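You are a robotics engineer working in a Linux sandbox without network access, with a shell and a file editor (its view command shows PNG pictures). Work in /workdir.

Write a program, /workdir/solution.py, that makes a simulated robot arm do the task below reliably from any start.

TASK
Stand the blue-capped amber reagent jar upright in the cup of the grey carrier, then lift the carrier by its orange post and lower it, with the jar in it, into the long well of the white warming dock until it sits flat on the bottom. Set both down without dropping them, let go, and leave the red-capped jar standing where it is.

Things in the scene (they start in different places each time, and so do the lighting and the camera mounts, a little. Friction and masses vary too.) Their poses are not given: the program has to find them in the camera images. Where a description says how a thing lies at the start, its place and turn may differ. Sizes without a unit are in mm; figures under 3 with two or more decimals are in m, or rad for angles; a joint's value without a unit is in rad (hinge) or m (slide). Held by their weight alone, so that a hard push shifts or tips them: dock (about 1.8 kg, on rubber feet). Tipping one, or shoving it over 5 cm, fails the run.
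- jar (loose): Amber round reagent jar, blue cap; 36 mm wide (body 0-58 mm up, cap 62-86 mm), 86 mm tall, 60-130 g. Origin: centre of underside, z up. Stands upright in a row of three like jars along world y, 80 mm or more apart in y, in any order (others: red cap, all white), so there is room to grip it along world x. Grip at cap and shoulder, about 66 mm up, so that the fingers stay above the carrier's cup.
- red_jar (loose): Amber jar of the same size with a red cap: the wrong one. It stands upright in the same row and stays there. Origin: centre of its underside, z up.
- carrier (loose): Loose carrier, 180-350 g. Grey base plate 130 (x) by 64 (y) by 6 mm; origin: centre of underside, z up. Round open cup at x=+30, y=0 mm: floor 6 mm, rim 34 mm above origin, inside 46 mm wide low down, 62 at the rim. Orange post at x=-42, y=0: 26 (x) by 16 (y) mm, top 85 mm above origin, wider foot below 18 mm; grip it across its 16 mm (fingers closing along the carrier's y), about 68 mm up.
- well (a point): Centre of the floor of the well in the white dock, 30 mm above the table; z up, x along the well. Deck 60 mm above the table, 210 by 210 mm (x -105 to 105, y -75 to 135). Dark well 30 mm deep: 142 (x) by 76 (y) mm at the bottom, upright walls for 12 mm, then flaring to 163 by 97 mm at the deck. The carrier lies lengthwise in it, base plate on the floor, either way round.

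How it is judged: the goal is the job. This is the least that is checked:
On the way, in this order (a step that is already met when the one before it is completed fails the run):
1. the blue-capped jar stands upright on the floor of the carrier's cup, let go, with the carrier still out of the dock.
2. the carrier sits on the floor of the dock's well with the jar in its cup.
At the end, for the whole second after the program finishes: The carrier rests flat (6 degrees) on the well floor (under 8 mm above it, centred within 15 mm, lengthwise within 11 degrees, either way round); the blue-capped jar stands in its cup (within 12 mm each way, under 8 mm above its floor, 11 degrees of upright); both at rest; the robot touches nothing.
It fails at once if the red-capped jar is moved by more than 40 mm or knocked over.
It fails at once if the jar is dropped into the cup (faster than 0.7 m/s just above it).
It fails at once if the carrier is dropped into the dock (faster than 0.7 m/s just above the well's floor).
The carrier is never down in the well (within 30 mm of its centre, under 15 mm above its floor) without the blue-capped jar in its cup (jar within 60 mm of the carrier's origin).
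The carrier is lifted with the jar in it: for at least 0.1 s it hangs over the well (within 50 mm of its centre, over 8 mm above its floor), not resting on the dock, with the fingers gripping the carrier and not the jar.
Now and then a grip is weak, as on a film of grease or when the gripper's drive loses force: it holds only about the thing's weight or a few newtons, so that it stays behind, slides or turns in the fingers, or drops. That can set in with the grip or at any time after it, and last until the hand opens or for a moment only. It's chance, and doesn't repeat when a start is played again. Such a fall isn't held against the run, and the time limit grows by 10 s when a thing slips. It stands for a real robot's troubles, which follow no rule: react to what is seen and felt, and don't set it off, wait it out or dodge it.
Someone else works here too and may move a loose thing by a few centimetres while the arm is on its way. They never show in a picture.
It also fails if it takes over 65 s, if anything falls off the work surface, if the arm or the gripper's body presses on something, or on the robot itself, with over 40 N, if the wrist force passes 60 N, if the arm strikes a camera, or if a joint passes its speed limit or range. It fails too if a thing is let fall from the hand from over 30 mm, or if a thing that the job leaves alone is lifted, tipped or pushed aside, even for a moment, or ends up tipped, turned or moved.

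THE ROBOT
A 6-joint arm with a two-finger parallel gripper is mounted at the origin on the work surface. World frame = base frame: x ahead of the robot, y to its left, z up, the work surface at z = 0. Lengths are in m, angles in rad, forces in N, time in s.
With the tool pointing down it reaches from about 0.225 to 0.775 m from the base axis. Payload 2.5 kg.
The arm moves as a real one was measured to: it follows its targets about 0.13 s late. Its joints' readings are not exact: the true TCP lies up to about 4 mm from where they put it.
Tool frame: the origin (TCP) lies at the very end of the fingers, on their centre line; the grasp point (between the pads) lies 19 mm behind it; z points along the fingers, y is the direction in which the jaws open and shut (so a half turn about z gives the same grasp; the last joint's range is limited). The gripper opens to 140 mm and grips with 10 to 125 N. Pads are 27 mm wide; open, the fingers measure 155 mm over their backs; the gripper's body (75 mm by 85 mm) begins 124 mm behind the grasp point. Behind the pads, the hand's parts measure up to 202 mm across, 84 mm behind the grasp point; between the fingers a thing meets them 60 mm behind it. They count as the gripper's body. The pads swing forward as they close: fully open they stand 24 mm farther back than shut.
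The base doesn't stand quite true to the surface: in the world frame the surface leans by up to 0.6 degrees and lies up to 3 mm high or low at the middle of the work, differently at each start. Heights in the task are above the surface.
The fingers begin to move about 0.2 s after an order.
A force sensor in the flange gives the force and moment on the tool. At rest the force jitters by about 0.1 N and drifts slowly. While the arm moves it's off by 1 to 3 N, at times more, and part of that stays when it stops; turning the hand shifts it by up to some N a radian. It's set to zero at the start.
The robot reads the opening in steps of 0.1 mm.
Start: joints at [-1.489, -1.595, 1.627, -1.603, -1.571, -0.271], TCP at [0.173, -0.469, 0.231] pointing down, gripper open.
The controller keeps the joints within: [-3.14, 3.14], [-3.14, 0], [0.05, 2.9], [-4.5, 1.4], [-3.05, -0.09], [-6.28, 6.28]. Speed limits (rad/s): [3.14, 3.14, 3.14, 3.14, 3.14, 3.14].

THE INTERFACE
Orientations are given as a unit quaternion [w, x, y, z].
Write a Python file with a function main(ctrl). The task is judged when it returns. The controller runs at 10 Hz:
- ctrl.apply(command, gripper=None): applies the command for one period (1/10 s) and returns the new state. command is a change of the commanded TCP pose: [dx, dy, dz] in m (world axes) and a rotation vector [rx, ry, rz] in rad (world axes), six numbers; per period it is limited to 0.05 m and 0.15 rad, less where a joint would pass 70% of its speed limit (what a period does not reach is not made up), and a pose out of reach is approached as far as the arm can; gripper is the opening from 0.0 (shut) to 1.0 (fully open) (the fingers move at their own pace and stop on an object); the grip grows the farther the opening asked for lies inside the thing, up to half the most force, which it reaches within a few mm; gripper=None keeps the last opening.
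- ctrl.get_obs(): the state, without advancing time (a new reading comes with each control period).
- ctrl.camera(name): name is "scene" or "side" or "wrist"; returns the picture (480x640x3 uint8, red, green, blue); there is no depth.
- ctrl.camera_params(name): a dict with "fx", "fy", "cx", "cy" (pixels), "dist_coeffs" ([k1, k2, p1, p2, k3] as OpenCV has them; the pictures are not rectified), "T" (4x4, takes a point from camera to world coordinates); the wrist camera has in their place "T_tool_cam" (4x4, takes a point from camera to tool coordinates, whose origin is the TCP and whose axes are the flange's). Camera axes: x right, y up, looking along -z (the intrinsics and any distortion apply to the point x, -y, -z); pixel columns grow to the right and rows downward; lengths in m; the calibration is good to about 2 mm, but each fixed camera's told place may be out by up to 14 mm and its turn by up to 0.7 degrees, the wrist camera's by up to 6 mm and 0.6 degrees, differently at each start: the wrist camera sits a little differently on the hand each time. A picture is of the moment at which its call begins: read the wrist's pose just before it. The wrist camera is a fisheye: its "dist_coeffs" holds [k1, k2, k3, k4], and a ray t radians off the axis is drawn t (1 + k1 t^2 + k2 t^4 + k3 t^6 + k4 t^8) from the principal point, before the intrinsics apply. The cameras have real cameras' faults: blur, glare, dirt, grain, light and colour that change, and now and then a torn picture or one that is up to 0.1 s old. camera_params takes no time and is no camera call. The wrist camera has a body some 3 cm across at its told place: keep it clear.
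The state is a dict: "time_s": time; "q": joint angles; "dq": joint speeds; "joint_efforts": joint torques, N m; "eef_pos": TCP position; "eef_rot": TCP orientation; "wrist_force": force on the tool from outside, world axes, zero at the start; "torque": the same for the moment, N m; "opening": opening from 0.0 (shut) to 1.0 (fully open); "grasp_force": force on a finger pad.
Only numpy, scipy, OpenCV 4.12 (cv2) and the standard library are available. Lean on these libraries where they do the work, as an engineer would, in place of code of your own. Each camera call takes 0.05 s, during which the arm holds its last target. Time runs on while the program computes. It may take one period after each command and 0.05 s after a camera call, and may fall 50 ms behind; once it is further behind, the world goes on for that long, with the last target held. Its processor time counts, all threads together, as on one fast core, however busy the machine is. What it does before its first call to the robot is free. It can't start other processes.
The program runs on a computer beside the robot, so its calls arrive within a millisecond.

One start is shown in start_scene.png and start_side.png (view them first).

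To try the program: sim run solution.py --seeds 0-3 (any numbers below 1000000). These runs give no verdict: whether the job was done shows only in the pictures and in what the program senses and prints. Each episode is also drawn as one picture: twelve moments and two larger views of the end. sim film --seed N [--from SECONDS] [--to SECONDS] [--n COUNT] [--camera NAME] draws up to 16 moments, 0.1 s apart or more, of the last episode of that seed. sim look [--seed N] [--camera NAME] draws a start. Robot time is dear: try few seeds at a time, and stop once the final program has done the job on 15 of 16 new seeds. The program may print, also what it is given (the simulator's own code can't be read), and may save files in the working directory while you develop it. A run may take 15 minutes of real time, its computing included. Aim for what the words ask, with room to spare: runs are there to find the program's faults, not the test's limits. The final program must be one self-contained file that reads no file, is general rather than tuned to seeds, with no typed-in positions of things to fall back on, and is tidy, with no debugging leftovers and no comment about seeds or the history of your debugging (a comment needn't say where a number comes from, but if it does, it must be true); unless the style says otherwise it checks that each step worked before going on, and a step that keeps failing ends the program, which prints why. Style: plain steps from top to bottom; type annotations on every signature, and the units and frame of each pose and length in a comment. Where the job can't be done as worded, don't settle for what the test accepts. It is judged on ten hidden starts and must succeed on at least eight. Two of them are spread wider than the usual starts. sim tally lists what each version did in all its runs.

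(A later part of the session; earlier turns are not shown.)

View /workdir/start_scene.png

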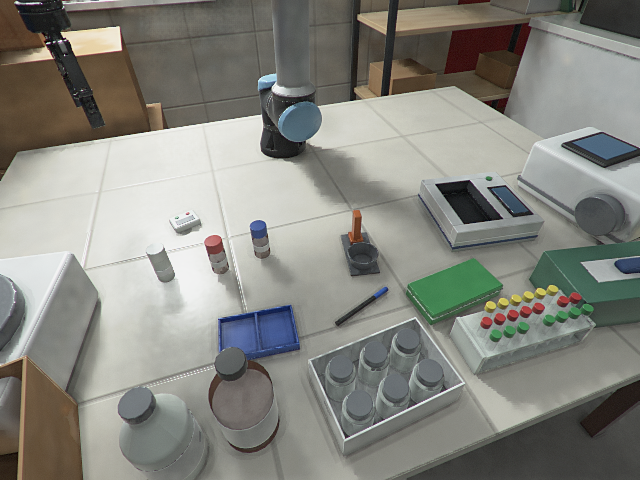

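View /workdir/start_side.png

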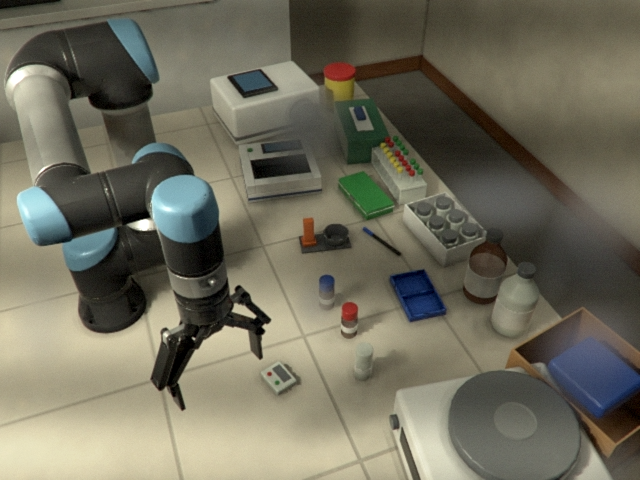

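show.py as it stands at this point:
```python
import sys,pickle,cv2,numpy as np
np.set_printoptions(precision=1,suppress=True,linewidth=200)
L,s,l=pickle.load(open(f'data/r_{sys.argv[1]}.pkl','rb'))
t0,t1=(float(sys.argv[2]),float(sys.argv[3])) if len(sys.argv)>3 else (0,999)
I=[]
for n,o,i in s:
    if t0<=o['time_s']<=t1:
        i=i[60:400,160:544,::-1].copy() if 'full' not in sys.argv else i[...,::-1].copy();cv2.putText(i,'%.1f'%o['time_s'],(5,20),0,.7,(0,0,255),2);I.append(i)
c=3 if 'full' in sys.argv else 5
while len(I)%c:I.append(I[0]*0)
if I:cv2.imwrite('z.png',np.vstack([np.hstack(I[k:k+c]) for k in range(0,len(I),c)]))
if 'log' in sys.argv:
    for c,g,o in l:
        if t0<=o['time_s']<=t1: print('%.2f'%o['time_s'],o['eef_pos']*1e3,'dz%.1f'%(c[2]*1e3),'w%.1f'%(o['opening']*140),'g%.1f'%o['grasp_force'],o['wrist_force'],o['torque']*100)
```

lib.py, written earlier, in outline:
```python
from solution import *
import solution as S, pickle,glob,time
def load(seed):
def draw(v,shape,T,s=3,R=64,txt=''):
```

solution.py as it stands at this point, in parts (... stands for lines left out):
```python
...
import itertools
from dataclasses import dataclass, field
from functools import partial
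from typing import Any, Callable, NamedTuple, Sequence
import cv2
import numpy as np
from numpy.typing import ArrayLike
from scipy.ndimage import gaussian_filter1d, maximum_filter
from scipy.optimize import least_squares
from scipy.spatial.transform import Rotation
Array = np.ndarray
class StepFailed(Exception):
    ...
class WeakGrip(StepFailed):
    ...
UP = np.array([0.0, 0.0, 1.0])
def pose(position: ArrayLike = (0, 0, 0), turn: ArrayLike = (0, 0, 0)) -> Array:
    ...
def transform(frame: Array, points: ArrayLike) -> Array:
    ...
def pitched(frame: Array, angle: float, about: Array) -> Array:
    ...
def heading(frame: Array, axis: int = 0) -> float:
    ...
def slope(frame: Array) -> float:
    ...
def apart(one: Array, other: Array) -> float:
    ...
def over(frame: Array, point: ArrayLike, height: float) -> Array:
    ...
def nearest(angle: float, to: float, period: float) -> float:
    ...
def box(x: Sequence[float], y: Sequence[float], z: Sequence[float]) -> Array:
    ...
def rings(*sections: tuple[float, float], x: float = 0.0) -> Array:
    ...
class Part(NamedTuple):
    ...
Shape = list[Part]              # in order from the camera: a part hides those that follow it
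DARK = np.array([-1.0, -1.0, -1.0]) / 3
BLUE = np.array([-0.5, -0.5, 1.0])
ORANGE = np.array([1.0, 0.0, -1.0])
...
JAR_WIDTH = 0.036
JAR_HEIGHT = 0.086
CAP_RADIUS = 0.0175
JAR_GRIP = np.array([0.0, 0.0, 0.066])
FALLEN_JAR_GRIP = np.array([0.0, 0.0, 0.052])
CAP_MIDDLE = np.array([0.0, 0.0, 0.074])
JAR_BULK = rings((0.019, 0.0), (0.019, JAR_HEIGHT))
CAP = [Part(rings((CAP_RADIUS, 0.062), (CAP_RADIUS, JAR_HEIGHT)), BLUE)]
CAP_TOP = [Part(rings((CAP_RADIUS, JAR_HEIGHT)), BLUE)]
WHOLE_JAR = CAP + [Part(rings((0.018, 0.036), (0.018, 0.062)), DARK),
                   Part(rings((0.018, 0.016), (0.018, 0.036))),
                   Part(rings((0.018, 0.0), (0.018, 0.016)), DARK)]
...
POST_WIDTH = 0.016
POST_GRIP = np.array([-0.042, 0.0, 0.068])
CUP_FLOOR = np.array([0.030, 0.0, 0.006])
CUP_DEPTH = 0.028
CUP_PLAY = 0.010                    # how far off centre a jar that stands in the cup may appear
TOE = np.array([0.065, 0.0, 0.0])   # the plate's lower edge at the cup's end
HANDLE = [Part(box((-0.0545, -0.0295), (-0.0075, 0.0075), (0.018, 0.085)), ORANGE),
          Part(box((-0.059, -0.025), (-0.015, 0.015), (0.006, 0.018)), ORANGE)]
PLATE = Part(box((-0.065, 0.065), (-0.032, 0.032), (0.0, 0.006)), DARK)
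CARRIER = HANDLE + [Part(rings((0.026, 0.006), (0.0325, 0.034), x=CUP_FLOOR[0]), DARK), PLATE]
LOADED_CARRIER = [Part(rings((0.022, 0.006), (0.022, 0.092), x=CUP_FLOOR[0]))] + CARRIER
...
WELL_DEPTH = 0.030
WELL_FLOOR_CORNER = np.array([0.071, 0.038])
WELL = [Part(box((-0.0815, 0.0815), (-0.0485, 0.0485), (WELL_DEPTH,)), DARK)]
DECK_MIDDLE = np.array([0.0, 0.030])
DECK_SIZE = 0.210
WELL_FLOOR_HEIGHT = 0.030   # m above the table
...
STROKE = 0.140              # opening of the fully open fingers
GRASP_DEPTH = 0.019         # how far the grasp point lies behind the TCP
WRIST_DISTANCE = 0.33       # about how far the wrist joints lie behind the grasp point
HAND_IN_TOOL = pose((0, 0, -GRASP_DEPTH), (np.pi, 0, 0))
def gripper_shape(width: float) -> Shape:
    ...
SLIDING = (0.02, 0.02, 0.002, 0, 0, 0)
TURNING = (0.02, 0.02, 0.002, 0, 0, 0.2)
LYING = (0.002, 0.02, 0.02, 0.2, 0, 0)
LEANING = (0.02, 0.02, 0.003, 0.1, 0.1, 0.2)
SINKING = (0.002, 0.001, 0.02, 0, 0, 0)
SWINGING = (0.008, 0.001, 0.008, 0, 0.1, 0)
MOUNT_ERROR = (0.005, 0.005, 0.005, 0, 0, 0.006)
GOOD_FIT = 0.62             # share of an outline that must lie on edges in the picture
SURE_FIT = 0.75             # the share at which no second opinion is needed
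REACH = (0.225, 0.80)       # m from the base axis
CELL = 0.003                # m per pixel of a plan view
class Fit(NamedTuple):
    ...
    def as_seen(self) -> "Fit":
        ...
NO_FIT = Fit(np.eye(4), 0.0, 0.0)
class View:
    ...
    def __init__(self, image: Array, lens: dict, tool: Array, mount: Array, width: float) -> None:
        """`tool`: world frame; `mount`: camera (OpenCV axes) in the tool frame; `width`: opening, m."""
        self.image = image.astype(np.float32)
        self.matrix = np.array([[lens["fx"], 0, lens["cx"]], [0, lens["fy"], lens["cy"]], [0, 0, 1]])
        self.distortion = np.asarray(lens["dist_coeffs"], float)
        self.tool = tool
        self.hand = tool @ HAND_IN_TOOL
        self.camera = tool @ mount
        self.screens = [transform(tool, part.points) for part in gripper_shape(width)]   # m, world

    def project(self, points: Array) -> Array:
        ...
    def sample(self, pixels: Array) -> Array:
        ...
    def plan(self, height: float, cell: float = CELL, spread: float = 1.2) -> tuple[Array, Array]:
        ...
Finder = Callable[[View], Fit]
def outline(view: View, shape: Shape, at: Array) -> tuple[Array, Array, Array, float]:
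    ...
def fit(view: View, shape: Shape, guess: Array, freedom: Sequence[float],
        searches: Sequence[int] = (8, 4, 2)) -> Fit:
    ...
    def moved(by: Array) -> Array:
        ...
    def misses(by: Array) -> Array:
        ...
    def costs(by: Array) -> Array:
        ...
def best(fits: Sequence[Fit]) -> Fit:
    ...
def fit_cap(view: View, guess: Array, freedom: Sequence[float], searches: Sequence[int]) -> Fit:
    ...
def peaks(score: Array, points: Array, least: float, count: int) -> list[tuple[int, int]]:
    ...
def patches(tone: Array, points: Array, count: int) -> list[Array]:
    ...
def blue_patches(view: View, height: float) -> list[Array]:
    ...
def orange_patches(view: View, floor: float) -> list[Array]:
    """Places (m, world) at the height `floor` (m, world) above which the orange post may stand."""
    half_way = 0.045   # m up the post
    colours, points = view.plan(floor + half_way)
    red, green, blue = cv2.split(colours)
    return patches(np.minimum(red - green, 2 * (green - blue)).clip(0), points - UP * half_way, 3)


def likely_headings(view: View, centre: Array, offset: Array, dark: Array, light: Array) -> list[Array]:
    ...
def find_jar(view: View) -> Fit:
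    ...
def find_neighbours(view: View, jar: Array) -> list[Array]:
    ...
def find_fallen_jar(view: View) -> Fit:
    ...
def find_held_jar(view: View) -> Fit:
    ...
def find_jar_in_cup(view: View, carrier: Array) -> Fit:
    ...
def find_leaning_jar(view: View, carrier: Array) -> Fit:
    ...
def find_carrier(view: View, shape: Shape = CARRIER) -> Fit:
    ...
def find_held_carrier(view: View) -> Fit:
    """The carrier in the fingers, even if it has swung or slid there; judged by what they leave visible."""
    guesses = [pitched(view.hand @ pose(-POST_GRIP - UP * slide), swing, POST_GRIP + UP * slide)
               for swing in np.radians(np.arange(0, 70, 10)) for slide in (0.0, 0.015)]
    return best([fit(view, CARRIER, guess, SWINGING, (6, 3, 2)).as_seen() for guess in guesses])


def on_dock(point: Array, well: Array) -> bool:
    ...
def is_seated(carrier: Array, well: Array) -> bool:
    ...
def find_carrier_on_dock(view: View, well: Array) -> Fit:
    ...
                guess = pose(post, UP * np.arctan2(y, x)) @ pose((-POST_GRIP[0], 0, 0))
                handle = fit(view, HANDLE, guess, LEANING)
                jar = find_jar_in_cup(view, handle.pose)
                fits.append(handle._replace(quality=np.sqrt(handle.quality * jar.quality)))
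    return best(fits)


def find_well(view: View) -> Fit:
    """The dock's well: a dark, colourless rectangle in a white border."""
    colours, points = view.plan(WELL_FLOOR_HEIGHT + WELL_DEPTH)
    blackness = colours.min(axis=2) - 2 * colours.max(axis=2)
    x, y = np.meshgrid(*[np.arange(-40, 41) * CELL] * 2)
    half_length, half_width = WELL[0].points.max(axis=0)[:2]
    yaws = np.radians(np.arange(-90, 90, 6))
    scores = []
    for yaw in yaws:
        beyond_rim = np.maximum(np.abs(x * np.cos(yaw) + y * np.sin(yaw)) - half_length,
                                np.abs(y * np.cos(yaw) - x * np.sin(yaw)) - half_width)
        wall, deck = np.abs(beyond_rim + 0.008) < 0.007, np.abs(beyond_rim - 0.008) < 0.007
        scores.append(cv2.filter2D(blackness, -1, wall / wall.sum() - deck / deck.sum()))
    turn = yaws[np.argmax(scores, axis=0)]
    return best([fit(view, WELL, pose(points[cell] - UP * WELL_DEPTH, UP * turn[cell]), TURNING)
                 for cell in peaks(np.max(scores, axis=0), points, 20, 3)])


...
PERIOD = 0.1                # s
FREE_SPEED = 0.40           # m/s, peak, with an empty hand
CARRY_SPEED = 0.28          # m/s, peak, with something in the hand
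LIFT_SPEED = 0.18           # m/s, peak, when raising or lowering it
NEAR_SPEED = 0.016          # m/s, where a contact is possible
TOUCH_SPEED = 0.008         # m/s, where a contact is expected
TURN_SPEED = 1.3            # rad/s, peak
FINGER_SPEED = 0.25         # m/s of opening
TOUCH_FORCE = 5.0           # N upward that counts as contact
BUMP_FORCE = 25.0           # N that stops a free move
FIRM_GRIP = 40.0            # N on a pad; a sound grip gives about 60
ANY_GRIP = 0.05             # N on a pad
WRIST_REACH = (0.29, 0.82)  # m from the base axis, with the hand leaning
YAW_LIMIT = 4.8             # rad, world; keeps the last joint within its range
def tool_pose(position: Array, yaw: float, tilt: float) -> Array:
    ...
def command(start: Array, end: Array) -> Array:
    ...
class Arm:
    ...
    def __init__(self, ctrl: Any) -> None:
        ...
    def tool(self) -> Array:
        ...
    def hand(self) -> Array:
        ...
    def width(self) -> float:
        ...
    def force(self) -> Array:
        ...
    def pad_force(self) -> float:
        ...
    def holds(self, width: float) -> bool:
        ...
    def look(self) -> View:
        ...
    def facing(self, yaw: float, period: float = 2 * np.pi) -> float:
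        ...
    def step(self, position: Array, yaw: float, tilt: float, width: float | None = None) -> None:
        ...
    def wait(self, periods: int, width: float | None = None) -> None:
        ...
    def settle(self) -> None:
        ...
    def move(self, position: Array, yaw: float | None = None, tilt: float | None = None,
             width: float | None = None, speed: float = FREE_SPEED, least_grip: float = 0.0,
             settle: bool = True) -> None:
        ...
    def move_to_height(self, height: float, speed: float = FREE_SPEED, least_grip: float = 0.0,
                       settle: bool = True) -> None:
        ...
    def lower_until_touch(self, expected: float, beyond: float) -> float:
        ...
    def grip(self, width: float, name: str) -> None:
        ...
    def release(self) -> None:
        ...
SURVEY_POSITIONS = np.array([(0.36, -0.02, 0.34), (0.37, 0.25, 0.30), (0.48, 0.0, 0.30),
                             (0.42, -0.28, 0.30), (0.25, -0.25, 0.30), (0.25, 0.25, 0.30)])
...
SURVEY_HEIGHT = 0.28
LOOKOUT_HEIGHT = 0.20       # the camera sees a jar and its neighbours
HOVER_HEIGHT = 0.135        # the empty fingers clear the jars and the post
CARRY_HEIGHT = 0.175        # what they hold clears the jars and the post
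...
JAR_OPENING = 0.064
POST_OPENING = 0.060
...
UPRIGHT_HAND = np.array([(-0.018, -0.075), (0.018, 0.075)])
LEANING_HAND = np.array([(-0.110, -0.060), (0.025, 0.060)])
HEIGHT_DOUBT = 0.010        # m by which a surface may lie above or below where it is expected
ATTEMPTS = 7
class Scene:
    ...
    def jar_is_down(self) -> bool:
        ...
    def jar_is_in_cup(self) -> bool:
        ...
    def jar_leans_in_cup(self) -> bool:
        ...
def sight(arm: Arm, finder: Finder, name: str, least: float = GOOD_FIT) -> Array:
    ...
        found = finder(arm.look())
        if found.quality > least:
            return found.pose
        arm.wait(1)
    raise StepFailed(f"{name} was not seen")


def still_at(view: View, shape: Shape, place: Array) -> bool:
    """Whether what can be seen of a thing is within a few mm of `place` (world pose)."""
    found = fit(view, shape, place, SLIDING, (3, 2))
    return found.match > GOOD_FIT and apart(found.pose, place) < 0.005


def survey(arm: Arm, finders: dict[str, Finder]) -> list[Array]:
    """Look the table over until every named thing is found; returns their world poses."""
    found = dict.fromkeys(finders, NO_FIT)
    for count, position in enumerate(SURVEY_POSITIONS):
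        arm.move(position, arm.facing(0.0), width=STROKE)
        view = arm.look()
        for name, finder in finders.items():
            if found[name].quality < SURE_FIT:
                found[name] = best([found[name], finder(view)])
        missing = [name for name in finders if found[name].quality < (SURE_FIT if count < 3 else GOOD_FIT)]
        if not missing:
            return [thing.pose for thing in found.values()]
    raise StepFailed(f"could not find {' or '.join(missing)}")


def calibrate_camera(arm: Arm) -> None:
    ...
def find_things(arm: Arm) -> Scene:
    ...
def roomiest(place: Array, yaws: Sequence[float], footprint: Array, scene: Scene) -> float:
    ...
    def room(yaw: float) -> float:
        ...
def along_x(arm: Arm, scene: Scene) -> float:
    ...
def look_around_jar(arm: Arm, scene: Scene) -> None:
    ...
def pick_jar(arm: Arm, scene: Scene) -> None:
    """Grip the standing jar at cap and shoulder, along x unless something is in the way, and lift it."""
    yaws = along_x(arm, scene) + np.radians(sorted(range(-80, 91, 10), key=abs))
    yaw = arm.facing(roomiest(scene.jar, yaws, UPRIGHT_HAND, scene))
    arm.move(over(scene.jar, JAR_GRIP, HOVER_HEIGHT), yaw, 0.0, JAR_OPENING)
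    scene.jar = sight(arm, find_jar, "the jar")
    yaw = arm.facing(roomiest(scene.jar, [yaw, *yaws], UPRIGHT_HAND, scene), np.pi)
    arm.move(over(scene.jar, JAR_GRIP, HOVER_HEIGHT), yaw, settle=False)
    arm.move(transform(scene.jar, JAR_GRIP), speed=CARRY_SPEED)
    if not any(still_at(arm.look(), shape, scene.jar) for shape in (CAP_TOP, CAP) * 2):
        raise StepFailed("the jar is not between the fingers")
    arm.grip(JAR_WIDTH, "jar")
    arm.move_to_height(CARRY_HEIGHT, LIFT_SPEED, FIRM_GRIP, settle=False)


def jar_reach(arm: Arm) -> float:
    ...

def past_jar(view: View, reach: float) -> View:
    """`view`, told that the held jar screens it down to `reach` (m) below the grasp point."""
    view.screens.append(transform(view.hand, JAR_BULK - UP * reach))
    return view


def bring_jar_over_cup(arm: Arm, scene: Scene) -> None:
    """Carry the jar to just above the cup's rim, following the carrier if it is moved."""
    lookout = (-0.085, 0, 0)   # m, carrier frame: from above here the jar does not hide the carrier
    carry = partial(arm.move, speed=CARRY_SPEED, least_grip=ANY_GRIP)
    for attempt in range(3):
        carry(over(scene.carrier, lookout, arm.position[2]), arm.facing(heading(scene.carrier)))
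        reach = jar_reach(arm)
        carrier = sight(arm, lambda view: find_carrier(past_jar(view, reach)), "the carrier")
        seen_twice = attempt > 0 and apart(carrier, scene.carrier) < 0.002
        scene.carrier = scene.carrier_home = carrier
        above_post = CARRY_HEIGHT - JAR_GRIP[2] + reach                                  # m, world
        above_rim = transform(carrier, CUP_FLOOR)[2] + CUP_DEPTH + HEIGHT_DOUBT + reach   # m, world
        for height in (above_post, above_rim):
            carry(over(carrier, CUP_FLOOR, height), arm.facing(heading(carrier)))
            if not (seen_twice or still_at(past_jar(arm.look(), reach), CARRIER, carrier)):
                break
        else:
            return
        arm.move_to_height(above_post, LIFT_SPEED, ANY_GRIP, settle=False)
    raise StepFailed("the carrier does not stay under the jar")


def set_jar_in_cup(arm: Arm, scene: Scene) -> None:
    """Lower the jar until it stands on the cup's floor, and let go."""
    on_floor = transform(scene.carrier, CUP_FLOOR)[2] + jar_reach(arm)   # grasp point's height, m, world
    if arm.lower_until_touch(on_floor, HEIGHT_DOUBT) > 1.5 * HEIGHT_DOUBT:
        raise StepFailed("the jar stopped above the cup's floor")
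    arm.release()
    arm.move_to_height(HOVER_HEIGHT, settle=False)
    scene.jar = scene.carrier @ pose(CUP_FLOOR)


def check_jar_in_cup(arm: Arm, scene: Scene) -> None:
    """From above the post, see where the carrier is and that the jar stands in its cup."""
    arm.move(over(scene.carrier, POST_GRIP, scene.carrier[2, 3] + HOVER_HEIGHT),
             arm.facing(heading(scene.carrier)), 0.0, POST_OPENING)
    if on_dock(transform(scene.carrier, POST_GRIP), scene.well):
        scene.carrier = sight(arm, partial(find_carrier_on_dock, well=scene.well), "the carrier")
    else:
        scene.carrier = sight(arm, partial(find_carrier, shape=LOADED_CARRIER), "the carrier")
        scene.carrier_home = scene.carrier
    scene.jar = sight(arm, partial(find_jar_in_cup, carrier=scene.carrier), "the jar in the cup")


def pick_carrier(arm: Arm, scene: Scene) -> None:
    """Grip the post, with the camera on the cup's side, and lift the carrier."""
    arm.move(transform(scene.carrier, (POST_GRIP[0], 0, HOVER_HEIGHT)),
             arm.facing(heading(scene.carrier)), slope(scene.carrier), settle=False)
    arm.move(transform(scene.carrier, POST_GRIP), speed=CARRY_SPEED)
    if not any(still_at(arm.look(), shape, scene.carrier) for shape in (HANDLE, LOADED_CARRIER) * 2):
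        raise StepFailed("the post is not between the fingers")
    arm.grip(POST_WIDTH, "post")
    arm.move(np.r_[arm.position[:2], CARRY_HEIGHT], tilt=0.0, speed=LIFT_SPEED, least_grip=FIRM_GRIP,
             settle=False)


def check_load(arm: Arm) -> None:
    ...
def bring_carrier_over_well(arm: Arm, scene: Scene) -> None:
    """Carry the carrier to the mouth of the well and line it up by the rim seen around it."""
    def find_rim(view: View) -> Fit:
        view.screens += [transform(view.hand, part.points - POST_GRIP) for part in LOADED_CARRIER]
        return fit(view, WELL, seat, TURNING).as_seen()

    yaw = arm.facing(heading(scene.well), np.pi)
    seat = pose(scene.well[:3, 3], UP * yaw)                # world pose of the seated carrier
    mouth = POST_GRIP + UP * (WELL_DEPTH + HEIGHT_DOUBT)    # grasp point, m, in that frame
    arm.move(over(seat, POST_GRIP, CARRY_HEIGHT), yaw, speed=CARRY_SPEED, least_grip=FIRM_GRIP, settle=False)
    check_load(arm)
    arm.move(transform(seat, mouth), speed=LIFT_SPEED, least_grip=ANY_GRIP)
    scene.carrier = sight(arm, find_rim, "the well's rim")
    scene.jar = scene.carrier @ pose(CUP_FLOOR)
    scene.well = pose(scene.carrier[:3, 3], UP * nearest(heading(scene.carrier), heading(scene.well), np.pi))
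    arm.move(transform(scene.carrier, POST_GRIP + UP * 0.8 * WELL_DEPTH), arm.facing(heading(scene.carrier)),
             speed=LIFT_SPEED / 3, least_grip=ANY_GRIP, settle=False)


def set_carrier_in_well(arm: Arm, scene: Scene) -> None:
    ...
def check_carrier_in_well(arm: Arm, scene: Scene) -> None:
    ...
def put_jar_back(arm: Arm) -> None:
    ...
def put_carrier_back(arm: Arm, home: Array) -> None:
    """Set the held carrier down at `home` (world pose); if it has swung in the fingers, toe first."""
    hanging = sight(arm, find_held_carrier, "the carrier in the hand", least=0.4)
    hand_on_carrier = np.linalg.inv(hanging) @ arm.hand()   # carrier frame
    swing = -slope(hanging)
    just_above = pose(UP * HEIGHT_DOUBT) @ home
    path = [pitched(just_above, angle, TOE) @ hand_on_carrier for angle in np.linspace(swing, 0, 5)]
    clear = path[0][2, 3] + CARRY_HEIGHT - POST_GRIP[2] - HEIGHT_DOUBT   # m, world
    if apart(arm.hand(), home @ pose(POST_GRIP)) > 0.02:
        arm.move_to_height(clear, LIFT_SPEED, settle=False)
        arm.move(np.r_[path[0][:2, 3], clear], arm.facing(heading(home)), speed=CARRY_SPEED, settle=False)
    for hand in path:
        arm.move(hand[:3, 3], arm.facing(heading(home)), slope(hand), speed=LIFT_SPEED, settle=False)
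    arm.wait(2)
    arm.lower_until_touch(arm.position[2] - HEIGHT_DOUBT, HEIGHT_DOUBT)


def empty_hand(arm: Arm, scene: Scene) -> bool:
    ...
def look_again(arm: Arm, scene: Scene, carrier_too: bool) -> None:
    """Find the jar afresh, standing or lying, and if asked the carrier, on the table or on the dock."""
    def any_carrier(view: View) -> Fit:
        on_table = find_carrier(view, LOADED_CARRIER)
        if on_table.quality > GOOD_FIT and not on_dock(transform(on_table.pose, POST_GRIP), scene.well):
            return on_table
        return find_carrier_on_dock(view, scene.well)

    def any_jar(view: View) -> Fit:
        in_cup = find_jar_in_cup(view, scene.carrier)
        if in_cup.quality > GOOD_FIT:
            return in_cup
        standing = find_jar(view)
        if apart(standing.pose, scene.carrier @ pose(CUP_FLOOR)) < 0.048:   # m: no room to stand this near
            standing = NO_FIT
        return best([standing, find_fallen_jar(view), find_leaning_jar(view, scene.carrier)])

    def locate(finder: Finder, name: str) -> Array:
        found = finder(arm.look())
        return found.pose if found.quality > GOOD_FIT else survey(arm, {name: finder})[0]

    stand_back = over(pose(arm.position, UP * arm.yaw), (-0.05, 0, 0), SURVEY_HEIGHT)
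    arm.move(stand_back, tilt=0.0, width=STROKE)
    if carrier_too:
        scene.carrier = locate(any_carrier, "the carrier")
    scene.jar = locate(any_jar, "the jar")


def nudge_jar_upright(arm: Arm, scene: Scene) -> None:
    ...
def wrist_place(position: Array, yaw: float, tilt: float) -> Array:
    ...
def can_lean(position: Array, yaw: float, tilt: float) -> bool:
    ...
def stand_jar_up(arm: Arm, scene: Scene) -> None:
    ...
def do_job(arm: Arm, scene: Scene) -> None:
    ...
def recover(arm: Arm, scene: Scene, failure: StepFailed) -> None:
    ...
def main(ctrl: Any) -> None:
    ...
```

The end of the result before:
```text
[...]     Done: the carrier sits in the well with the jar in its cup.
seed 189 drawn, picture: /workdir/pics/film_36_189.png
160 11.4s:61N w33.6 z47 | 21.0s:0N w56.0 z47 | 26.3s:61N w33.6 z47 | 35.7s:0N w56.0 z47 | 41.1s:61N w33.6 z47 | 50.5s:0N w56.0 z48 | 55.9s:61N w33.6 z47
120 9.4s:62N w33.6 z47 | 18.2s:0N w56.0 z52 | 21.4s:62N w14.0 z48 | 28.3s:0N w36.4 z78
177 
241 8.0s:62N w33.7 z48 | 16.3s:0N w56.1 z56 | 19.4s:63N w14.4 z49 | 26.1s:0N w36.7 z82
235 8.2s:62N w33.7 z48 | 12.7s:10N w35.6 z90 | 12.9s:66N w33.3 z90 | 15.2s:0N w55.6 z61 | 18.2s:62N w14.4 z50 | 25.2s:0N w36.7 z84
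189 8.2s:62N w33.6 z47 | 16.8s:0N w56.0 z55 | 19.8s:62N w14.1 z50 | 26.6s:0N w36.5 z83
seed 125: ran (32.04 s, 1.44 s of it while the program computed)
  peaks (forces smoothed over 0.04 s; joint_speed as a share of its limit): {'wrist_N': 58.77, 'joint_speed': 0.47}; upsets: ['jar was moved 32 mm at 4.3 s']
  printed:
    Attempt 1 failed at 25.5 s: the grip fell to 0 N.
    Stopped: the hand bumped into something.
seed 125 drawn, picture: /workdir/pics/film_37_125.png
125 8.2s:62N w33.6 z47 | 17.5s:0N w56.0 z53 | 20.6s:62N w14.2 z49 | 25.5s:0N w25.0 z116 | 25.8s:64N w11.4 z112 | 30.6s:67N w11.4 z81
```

```bash
cd /workdir; python3 show.py 125 25.2 32 log | cut -c1-80; python3 - <<'E'
from lib import *
I=[]
V=load(160);print([round(v.t,1) for v in V])
v=[v for v in V if v.t>13.5][1];f=find_carrier(past_jar(v,.066));print(f.match,f.quality,f.pose[:3,3]*1e3);I+=[draw(v,CARRIER,v.hand@pose((.085,0,-.175)),3,80)]
for v in V[4:7]: f=find_carrier(v);print(f.quality);I+=[draw(v,CARRIER,f.pose,3,80)]
V=load(177);print([round(v.t,1) for v in V][:12])
for k in (2,4,5):
    f=find_jar(V[k]);print(f.quality,f.pose[:3,3]*1e3,[(fit(V[k],sh,f.pose,SLIDING,(3,2)).match) for sh in (CAP,CAP_TOP)]);I.append(draw(V[k],CAP,f.pose,6,40))
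I.append(draw(V[2],CAP,f.pose,2,120))
for v in [v for v in load(125) if v.t>25]: I.append(draw(v,CARRIER,find_held_carrier(v).pose,2,120))
sheet(I,4)
E
```

View /workdir/z.png

```text
25.27 [406.5 306.5 119. ] dz-1.1 w14.1 g61.2 [-1.3 -3.6 -2.5] [-4.7 -8.6 -0.3]
25.37 [406.7 306.5 118. ] dz-3.0 w14.1 g61.2 [-0.9 -4.3 -2.1] [-2.8 -9.9 -0.6]
25.47 [407.1 306.3 115.8] dz-4.0 w25.0 g0.0 [-0.7 -2.9  0.2] [-2.9  2.5 -0.8]
25.57 [407.4 305.9 112.7] dz0.0 w25.0 g0.0 [-1.  -3.  -1.4] [-2.5  2.2 -1.2]
25.67 [407.5 305.7 111.5] dz0.0 w25.0 g0.0 [-0.7 -3.7 -0.8] [-2.9  3.7 -1.4]
25.77 [407.8 305.8 111.7] dz0.0 w11.4 g63.6 [-1.7 -3.9  5.7] [-20.9  35.1  -2.7]
26.22 [407.9 305.8 111.7] dz0.0 w11.4 g63.6 [-2.2 -4.   6.1] [-21.3  40.7  -1.7]
26.64 [407.6 305.8 112. ] dz4.0 w11.4 g62.9 [-1.4 -3.  -2.6] [ 5.5 -2.5 -2.7]
26.74 [407.3 305.6 115.1] dz10.9 w11.4 g62.8 [-2.5 -3.9 -4.7] [-2.7 -5.8  0.3]
26.84 [407.4 305.6 124. ] dz14.8 w11.4 g62.8 [-1.7 -3.2 -3.4] [ -2.6 -10.1  -0.4
26.94 [407.5 305.7 137.1] dz14.8 w11.4 g62.8 [-0.2 -3.5 -4.1] [ -2.2 -11.5  -1.8
27.04 [407.7 305.7 151.1] dz10.9 w11.4 g62.8 [-1.4 -3.2 -3.4] [ -2.3 -10.7  -1.9
27.14 [407.7 305.8 162.3] dz4.0 w11.4 g62.8 [-1.1 -4.  -1.3] [ -2.5 -10.7  -0.9]
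27.24 [407.8 305.6 168.2] dz0.0 w11.4 g62.8 [-1.4 -3.7 -2.5] [ 1.  -9.3 -1.2]
27.34 [408.3 304.1 170. ] dz0.0 w11.4 g62.8 [-1.6 -3.4 -3.3] [ 4.  -6.1 -0.4]
27.44 [409.9 300.3 170.3] dz0.0 w11.4 g62.8 [-1.4 -3.2 -3.1] [ 4.4 -5.7 -0.8]
27.54 [412.8 293.7 170.4] dz0.0 w11.4 g62.8 [-1.3 -1.6 -2.7] [ 8. -5. -1.]
27.64 [417.  284.4 170.4] dz0.0 w11.4 g62.8 [-2.4 -2.5 -2.9] [ 5.4 -5.  -2.8]
27.74 [422.3 272.4 170.4] dz0.0 w11.4 g62.8 [-1.8 -1.9 -3.4] [ 5.4 -5.8 -0.4]
27.84 [428.8 258.  170.5] dz0.0 w11.4 g62.8 [-1.1 -1.9 -4. ] [ 5.3 -7.2 -1.5]
27.94 [436.2 241.2 170.4] dz0.0 w11.4 g62.8 [-1.1 -2.3 -2.2] [ 5.3 -6.4  0.2]
28.04 [444.6 222.4 170.4] dz0.0 w11.4 g62.8 [-1.6 -3.7 -2.3] [ 3.9 -7.9 -1.3]
28.14 [453.8 201.9 170.5] dz0.0 w11.4 g62.8 [-0.2 -3.3 -2.2] [ 2.9 -8.2 -0.7]
28.24 [463.6 180.  170.5] dz0.0 w11.4 g62.8 [-2.8 -3.  -4.8] [ 2.1 -8.9 -1.8]
28.34 [473.9 156.8 170.5] dz0.0 w11.4 g62.8 [-0.7 -2.5 -4.2] [ 2.2 -8.2 -0.4]
28.44 [484.4 132.9 170.4] dz0.0 w11.4 g62.8 [-1.7 -1.6 -3.6] [ 0.5 -7.6 -1.8]
28.54 [495.3 108.5 170.5] dz0.0 w11.4 g62.8 [-2.6 -2.4 -1.3] [ -0.7 -10.3   0.3]
28.64 [506.1  84.  170.5] dz0.0 w11.4 g62.8 [-0.8 -2.5 -3. ] [ -3.1 -11.8  -0.1]
28.74 [516.9  59.7 170.5] dz0.0 w11.4 g62.8 [-2.8 -3.2 -2.6] [ -2.4 -10.9  -0.1]
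28.84 [527.3  36.1 170.5] dz0.0 w11.4 g62.8 [-1.6 -2.5 -2.7] [ -4.1 -12.   -0.4]
28.94 [537.3  13.4 170.5] dz0.0 w11.4 g62.8 [-1.4 -1.9 -1.7] [ -5.8 -11.   -0.2]
29.04 [546.7  -8.1 170.4] dz0.0 w11.4 g62.8 [-0.6 -3.1 -3.2] [ -5.9 -13.5  -0. ]
29.14 [555.4 -28.  170.5] dz0.0 w11.4 g62.8 [-1.3 -3.8 -1.1] [ -9.5 -12.4  -0.2]
29.24 [563.3 -45.9 170.5] dz0.0 w11.4 g62.8 [-2.  -3.9 -2.8] [ -7.3 -13.2  -0.8]
29.34 [570.2 -61.7 170.4] dz0.0 w11.4 g62.8 [-1.9 -1.9 -2.9] [ -7.4 -14.   -0. ]
29.44 [576.1 -75.1 170.4] dz0.0 w11.4 g62.8 [-0.5 -2.7 -2.5] [ -8.9 -14.2   0. ]
29.54 [580.8 -85.9 170.4] dz0.0 w11.4 g62.8 [-1.8 -3.6 -2.9] [-10.5 -15.9  -0.8]
29.64 [584.4 -94.  170.4] dz0.0 w11.4 g62.8 [-1.6 -3.1 -2.7] [ -9.8 -14.5  -0.3]
29.74 [586.7 -99.3 170.4] dz0.0 w11.4 g62.8 [-2.1 -2.6 -2.7] [-11.2 -15.    1.4]
29.84 [ 587.8 -101.8  170. ] dz-2.9 w11.4 g62.8 [-1.5 -3.2 -2.2] [ -8.4 -11.3   
29.94 [ 588.1 -102.5  167.3] dz-8.4 w11.4 g62.8 [-1.5 -4.1 -0.7] [ -2.6 -10.8   
30.04 [ 588.4 -102.7  160.3] dz-12.9 w11.4 g62.8 [-1.4 -2.4 -2. ] [ -2.5 -11.1  
30.14 [ 588.4 -102.7  148.9] dz-15.8 w11.4 g62.8 [-1.3 -4.2 -1.2] [ -2.5 -10.5  
30.24 [ 588.4 -102.7  134.1] dz-16.8 w11.4 g62.8 [-1.3 -4.7 -0.4] [ -3.4 -11.2  
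30.34 [ 588.3 -102.7  118. ] dz-15.8 w11.4 g62.8 [-1.8 -2.7 -1.6] [ -1.4 -11.2  
30.44 [ 588.2 -102.7  102.3] dz-12.9 w11.4 g62.8 [-2.8 -3.2 -3. ] [ -2.9 -11.6  
30.54 [ 588.1 -102.6   89.1] dz-8.4 w11.4 g62.8 [-1.  -3.  -2.4] [-2.7 -8.9 -1.9
30.64 [ 588.6 -102.8   80.6] dz-2.9 w11.4 g67.1 [-13.9   1.   46.7] [104.5 445.3
30.74 [ 590.2 -103.7   80.6] dz7.0 w11.4 g67.7 [-12.7   0.2  51.6] [ 95.9 436.  
[0.0, 1.1, 2.1, 3.1, 4.2, 4.8, 7.8, 8.0, 9.1, 10.9, 14.1, 14.2, 14.3, 14.5, 22.8, 23.0, 24.7, 25.9, 28.9, 29.0, 29.1, 29.3, 37.5, 37.7, 39.4, 40.6, 43.7, 43.8, 43.9, 44.1, 52.3, 52.5, 54.2, 55.4, 58.5, 58.6, 58.7, 58.9]
0.0 0.0 [0. 0. 0.]
0.7582417582417582
0.7912087912087912
0.3106796116504854
[0.0, 2.5, 5.4, 5.6, 6.6, 7.7, 7.8, 7.8, 7.9, 10.3, 12.7, 12.8]
1.0 [ 554.7 -263.2    0.1] [1.0, 1.0]
0.717948717948718 [ 554.5 -264.1    0.2] [0.5348837209302325, 0.717948717948718]
0.43103448275862066 [ 554.2 -264.1    0.2] [0.41379310344827586, 0.3076923076923077]
```

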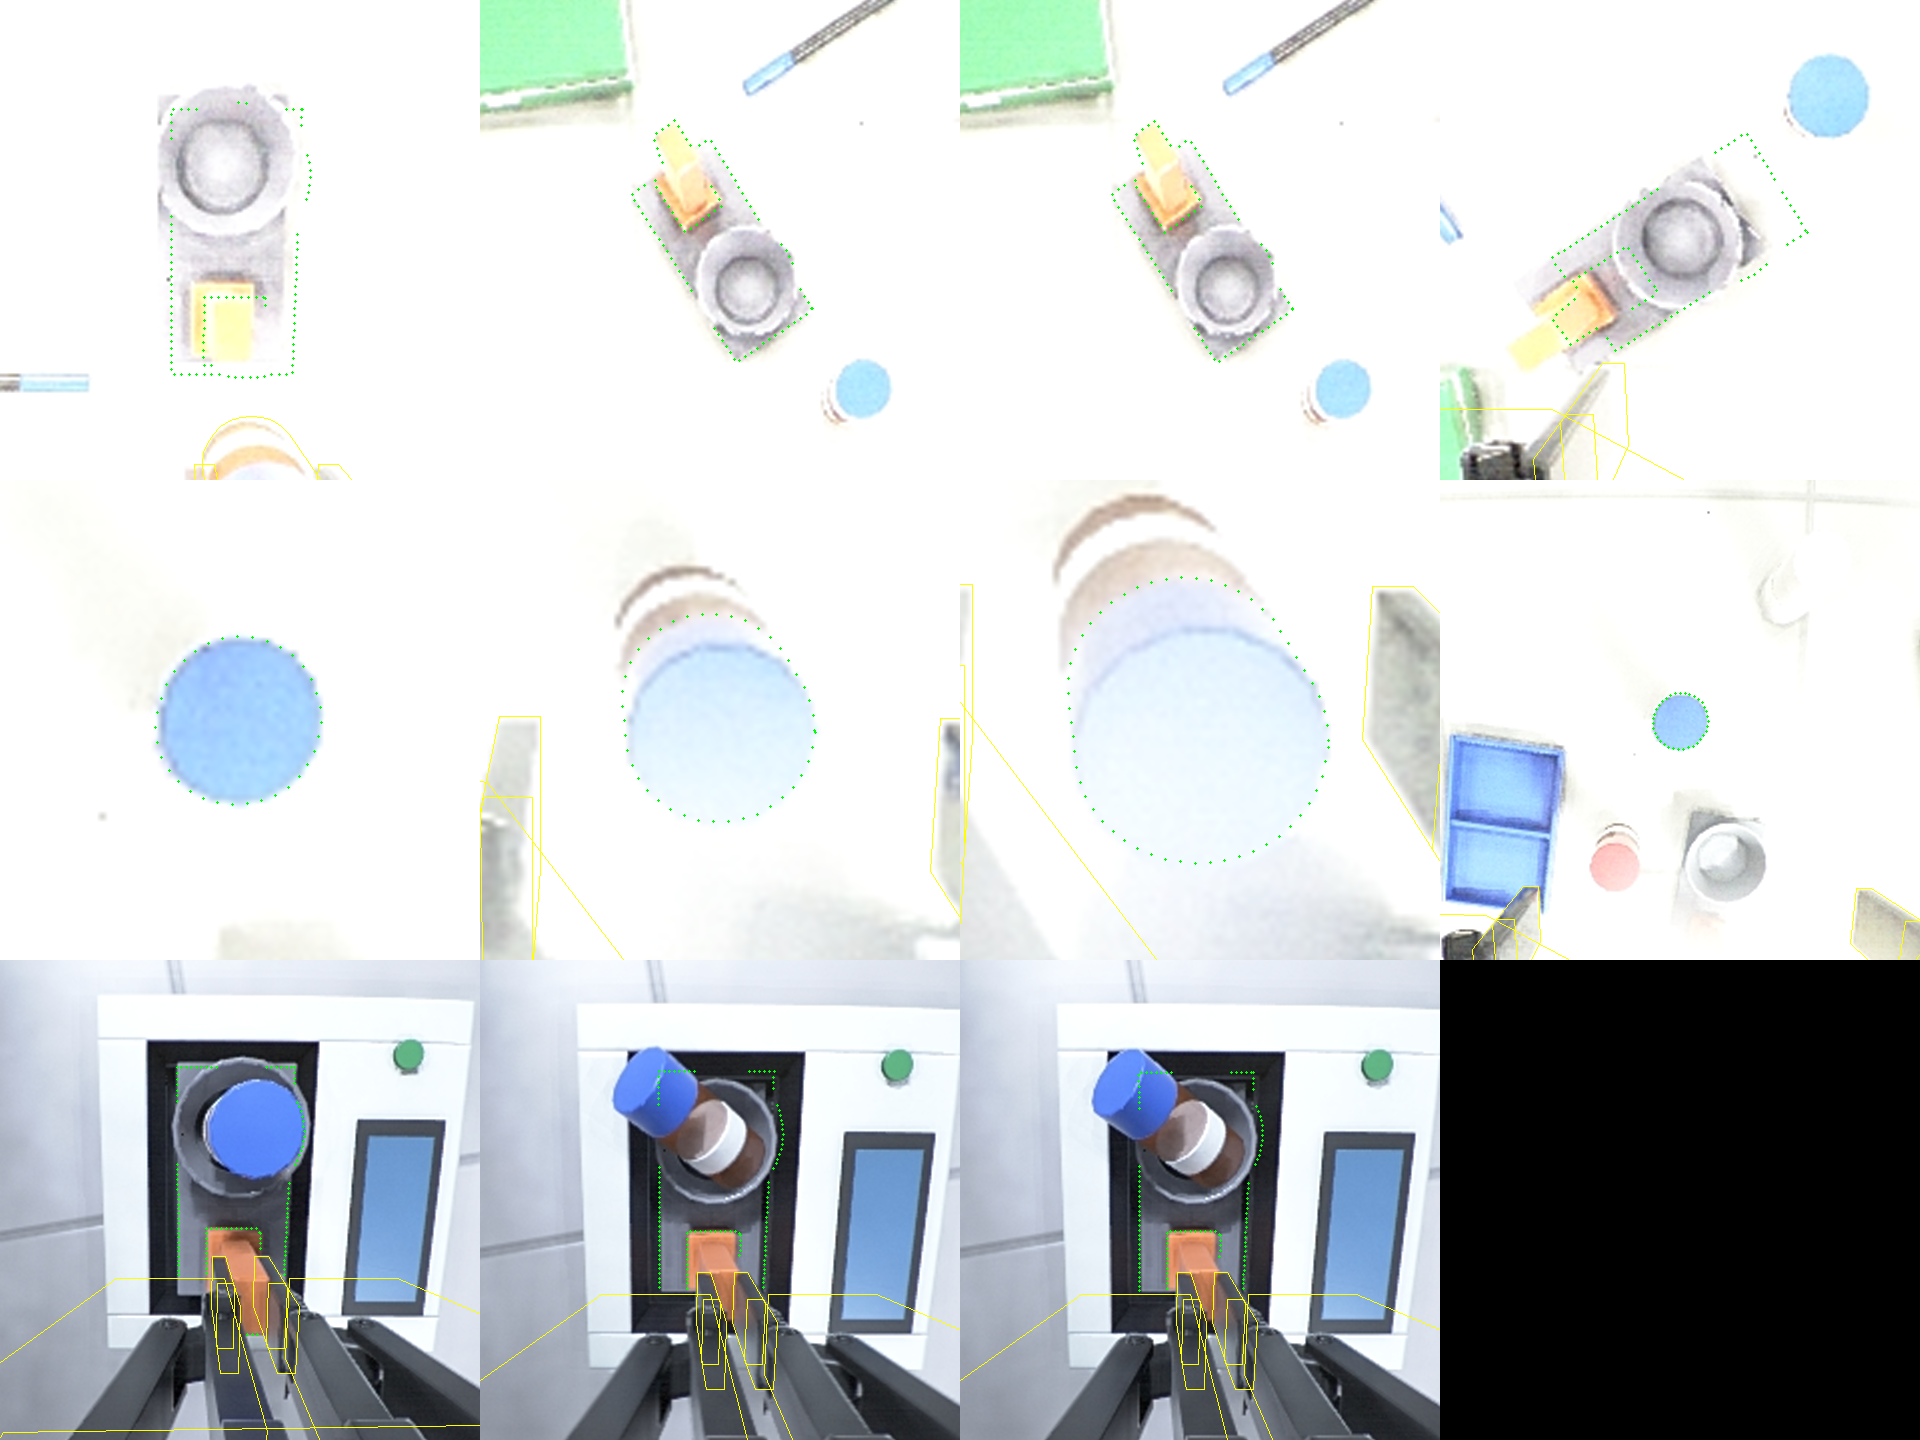

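```bash
cd /workdir; python3 - <<'E'
s=open('solution.py').read()
def R(a,b):
    global s
    assert s.count(a)==1,(s.count(a),a)
    s=s.replace(a,b)
R('''        self.image = image.astype(np.float32)
''','''        burnt_out = np.mean(image[:len(image) // 2:4, ::4].min(axis=2) > 248)
        tone_curve = 255 * np.linspace(0, 1, 256) ** (1 + 3 * burnt_out ** 2)   # darkens an overexposed picture
        self.image = cv2.LUT(image, tone_curve.astype(np.float32))
''')
R("np.minimum(red - green, 2 * (green - blue)).clip(0), points - UP * half_way, 3)","np.minimum(red - blue, 3 * (green - blue)).clip(0), points - UP * half_way, 3)")
R('''    if not any(still_at(arm.look(), shape, scene.jar) for shape in (CAP_TOP, CAP) * 2):
        raise StepFailed("the jar is not between the fingers")
''','''    check_not_moved(arm, find_jar, scene.jar, "the jar")
''')
R('''    if not any(still_at(arm.look(), shape, scene.carrier) for shape in (HANDLE, LOADED_CARRIER) * 2):
        raise StepFailed("the post is not between the fingers")
''','''    check_not_moved(arm, partial(find_loaded_carrier, well=scene.well), scene.carrier, "the carrier")
''')
a=s.index("def still_at");b=s.index("def survey")
s=s[:a]+'''def check_not_moved(arm: Arm, finder: Finder, place: Array, name: str) -> None:
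    """Before the fingers close, fail if a thing is seen away from `place` (world pose)."""
    found = finder(arm.look())
    if found.quality > SURE_FIT and apart(found.pose, place) > 0.007:
        raise StepFailed(f"{name} has moved")


'''+s[b:]
R('''def bring_jar_over_cup(''','''def carrier_still_at(view: View, place: Array) -> bool:
    """Whether what can be seen of the carrier is within a few mm of `place` (world pose)."""
    found = fit(view, CARRIER, place, SLIDING, (3, 2))
    return found.match > GOOD_FIT and apart(found.pose, place) < 0.005


def bring_jar_over_cup(''')
R("still_at(past_jar(arm.look(), reach), CARRIER, carrier)","carrier_still_at(past_jar(arm.look(), reach), carrier)")
R('''    if on_dock(transform(scene.carrier, POST_GRIP), scene.well):
        scene.carrier = sight(arm, partial(find_carrier_on_dock, well=scene.well), "the carrier")
    else:
        scene.carrier = sight(arm, partial(find_carrier, shape=LOADED_CARRIER), "the carrier")
''','''    scene.carrier = sight(arm, partial(find_loaded_carrier, well=scene.well), "the carrier")
    if not on_dock(transform(scene.carrier, POST_GRIP), scene.well):
''')
a=s.index("    def any_carrier");b=s.index("    def any_jar");s=s[:a]+s[b:]
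R("locate(any_carrier,","locate(partial(find_loaded_carrier, well=scene.well),")
R('''def find_well(''','''def find_loaded_carrier(view: View, well: Array) -> Fit:
    """The carrier, with or without the jar, on the table or else on the dock (`well`: world pose)."""
    on_table = find_carrier(view, LOADED_CARRIER)
    if on_table.quality > GOOD_FIT and not on_dock(transform(on_table.pose, POST_GRIP), well):
        return on_table
    return find_carrier_on_dock(view, well)


def find_well(''')
R('''    on_floor = transform(scene.carrier, CUP_FLOOR)[2] + jar_reach(arm)   # grasp point's height, m, world
    if arm.lower_until_touch(on_floor, HEIGHT_DOUBT) > 1.5 * HEIGHT_DOUBT:
''','''    floor = transform(scene.carrier, CUP_FLOOR)[2]   # m, world
    early = arm.lower_until_touch(floor + jar_reach(arm), 1.5 * HEIGHT_DOUBT) > 1.5 * HEIGHT_DOUBT
    if early and arm.position[2] - jar_reach(arm) - floor > 1.5 * HEIGHT_DOUBT:   # not because it slid
''')
R('''    arm.move(transform(scene.carrier, POST_GRIP + UP * 0.8 * WELL_DEPTH), arm.facing(heading(scene.carrier)),
             speed=LIFT_SPEED / 3, least_grip=ANY_GRIP, settle=False)
''','''    arm.move(over(scene.carrier, POST_GRIP, arm.position[2]), arm.facing(heading(scene.carrier)),
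             speed=LIFT_SPEED, least_grip=ANY_GRIP, settle=False)
''')
R("for slide in (0.0, 0.015)]","for slide in (0.0, 0.015, 0.030)]")
R('''    for hand in path:
        arm.move(hand[:3, 3], arm.facing(heading(home)), slope(hand), speed=LIFT_SPEED, settle=False)
''','''    arm.move(path[0][:3, 3] + UP * 2 * HEIGHT_DOUBT, arm.facing(heading(home)), speed=LIFT_SPEED)
    early = arm.lower_until_touch(path[0][2, 3] - HEIGHT_DOUBT, -HEIGHT_DOUBT)
    extra = early if early > 1.5 * HEIGHT_DOUBT else 0.0   # m by which it hangs lower than it seemed
    for hand in path[1:]:
        arm.move(hand[:3, 3] + UP * extra, tilt=slope(hand), speed=LIFT_SPEED, settle=False)
''')
open('solution.py','w').write(s)
E
python3 - <<'E'
from lib import *
V=load(160)
print([round(find_carrier(past_jar(v,.066)).quality,2) for v in V if 14<v.t<15],[round(find_carrier(v).quality,2) for v in V[4:7]],[round(find_jar(v).quality,2) for v in V[4:10]],find_well(V[5]).quality,V[0].cal.quality)
V=load(177);print([round(find_jar(v).quality,2) for v in V[1:6]],find_carrier(V[1]).quality,find_well(V[1]).quality,V[0].cal.quality,find_neighbours(V[3],find_jar(V[3]).pose))
for s in (120,241,235,189,113,146,158,12,13,14,15):
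    V=load(s);v=[v for v in V if v.tool[2,3]>.31][-1 if s==120 else 0];print(s,[round(f(v).quality,2) for f in (find_jar,find_carrier,find_well)])
E
python3 t5.py | cut -c1-220
```

```text
[0.68, 0.66, 0.69, 0.67] [0.78, 0.82, 0.83] [1.0, 1.0, 1.0, 1.0, 1.0, 0.96] 0.839622641509434 0.5409836065573771
[1.0, 1.0, 1.0, 1.0, 0.69] 0.851063829787234 0.9906542056074766 1.0 [array([ 0.6, -0.2,  0.1]), array([ 0.5, -0.2,  0.1]), array([ 0.7, -0.2,  0.1])]
120 [1.0, 0.93, 1.0]
241 [1.0, 0.99, 1.0]
235 [1.0, 0.8, 1.0]
189 [1.0, 0.83, 0.99]
113 [0.93, 0.89, 1.0]
146 [1.0, 0.96, 0.99]
158 [1.0, 0.97, 1.0]
12 [1.0, 0.85, 1.0]
13 [1.0, 0.99, 1.0]
14 [1.0, 0.99, 1.0]
15 [1.0, 0.95, 1.0]
1 cal 1.00 jar 1.00 still 1.00 0.1 lying 0.61 reach 64.8 1.00 reach 68.8 0.97 car 0.88 (0.93 0.4 x0.79) (0.89 1.0 x0.81) car 0.95 1.00 still 0.90 0.7 load 1.00 [-1.4  0.4  3.3] seat 1.00 1.1 1.2 dock 1.00 [-0.9  0.7 -0.3
2 cal 1.00 jar 0.95 still 0.98 0.5 lying 0.59 reach 65.9 1.00 reach 65.7 1.00 car 0.94 (0.93 0.4 x0.57) (0.92 0.3 x0.54) car 1.00 1.00 still 1.00 0.9 load 1.00 [-1.7  0.2  3.8] seat 1.00 2.2 0.6 dock 1.00 [-2.1 -0.6 -0.2
3 cal 1.00 jar 0.97 still 1.00 0.6 lying 0.83 reach 67.9 1.00 reach 67.7 1.00 car 0.94 (1.00 0.5 x0.59) (0.94 1.2 x0.60) car 0.94 1.00 still 0.90 1.2 load 0.98 [-1.6  1.8  0.5] seat 0.94 1.6 0.6 dock 0.94 [-1.3  1.   0.2
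4 cal 1.00 jar 1.00 still 1.00 0.7 lying 0.51 reach 62.3 0.92 reach 62.6 1.00 car 0.91 (1.00 2.0 x0.92) (0.94 1.8 x0.81) car 0.97 1.00 still 0.95 0.2 load 1.00 [-1.3 -0.2  5.4] seat 1.00 1.9 0.3 dock 1.00 [ 1.8 -0.6  0.1
5 cal 0.98 jar 1.00 still 1.00 0.6 lying 0.73 reach 174.0 0.00 reach 114.0 0.00 car 0.84 (0.86 1.1 x0.73) (0.85 1.1 x0.72) car 0.83 0.00 still 0.95 0.6 load 0.02 [-0.1  0.3  0.1] seat 0.00 0.0 0.0 dock 0.00 [-418.6 -223.
6 cal 0.95 jar 1.00 still 1.00 0.2 lying 0.51 reach 63.1 1.00 reach 63.2 1.00 car 0.94 (0.85 1.3 x0.64) (0.85 1.4 x0.49) car 0.95 1.00 still 0.92 0.4 load 0.98 [-0.  -1.2  3.9] seat 1.00 3.0 0.4 dock 1.00 [ 2.9 -1.   0.1
7 cal 0.98 jar 1.00 still 1.00 0.9 lying 0.46 reach 65.7 1.00 reach 69.4 1.00 car 0.93 (1.00 0.8 x0.53) (0.90 0.9 x0.44) car 0.86 1.00 still 0.92 1.6 load 1.00 [-0.7  1.1  3.7] seat 0.97 0.7 2.0 dock 0.97 [-0.5  0.1 -0.2
8 cal 1.00 jar 0.93 still 0.98 0.3 lying 0.57 reach 68.6 1.00 reach 65.4 1.00 car 0.80 (0.85 0.6 x0.56) (0.75 5.1 x0.50) car 0.82 1.00 still 0.90 0.7 load 1.00 [-1.1 -1.   2.2] seat 1.00 0.5 0.6 dock 1.00 [-0.4 -0.4 -0.1
9 cal 1.00 jar 0.91 still 0.95 0.6 lying 0.52 reach 64.1 0.96 reach 64.1 0.96 car 0.92 (0.86 1.1 x0.63) (0.86 0.8 x0.49) car 0.94 1.00 still 0.93 0.5 load 1.00 [-0.4  0.9  1.3] seat 1.00 1.0 0.7 dock 1.00 [-0.9  0.3 -0.1
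10 cal 1.00 jar 1.00 still 1.00 0.6 lying 0.80 reach 64.3 1.00 reach 64.0 1.00 car 0.98 (1.00 1.0 x0.56) (0.86 1.4 x0.56) car 1.00 1.00 still 0.76 2.1 load 1.00 [0.1 0.7 4.7] seat 0.92 1.8 0.6 dock 0.92 [-1.7  0.7 -0.2] 
11 cal 1.00 jar 1.00 still 1.00 1.2 lying 0.56 reach 69.8 1.00 reach 69.8 1.00 car 0.96 (1.00 0.6 x0.53) (0.87 0.6 x0.56) car 0.89 1.00 still 0.80 0.7 load 1.00 [-1.2  0.6 -2.6] seat 1.00 1.2 0.4 dock 1.00 [ 0.2  1.2 -0.
```

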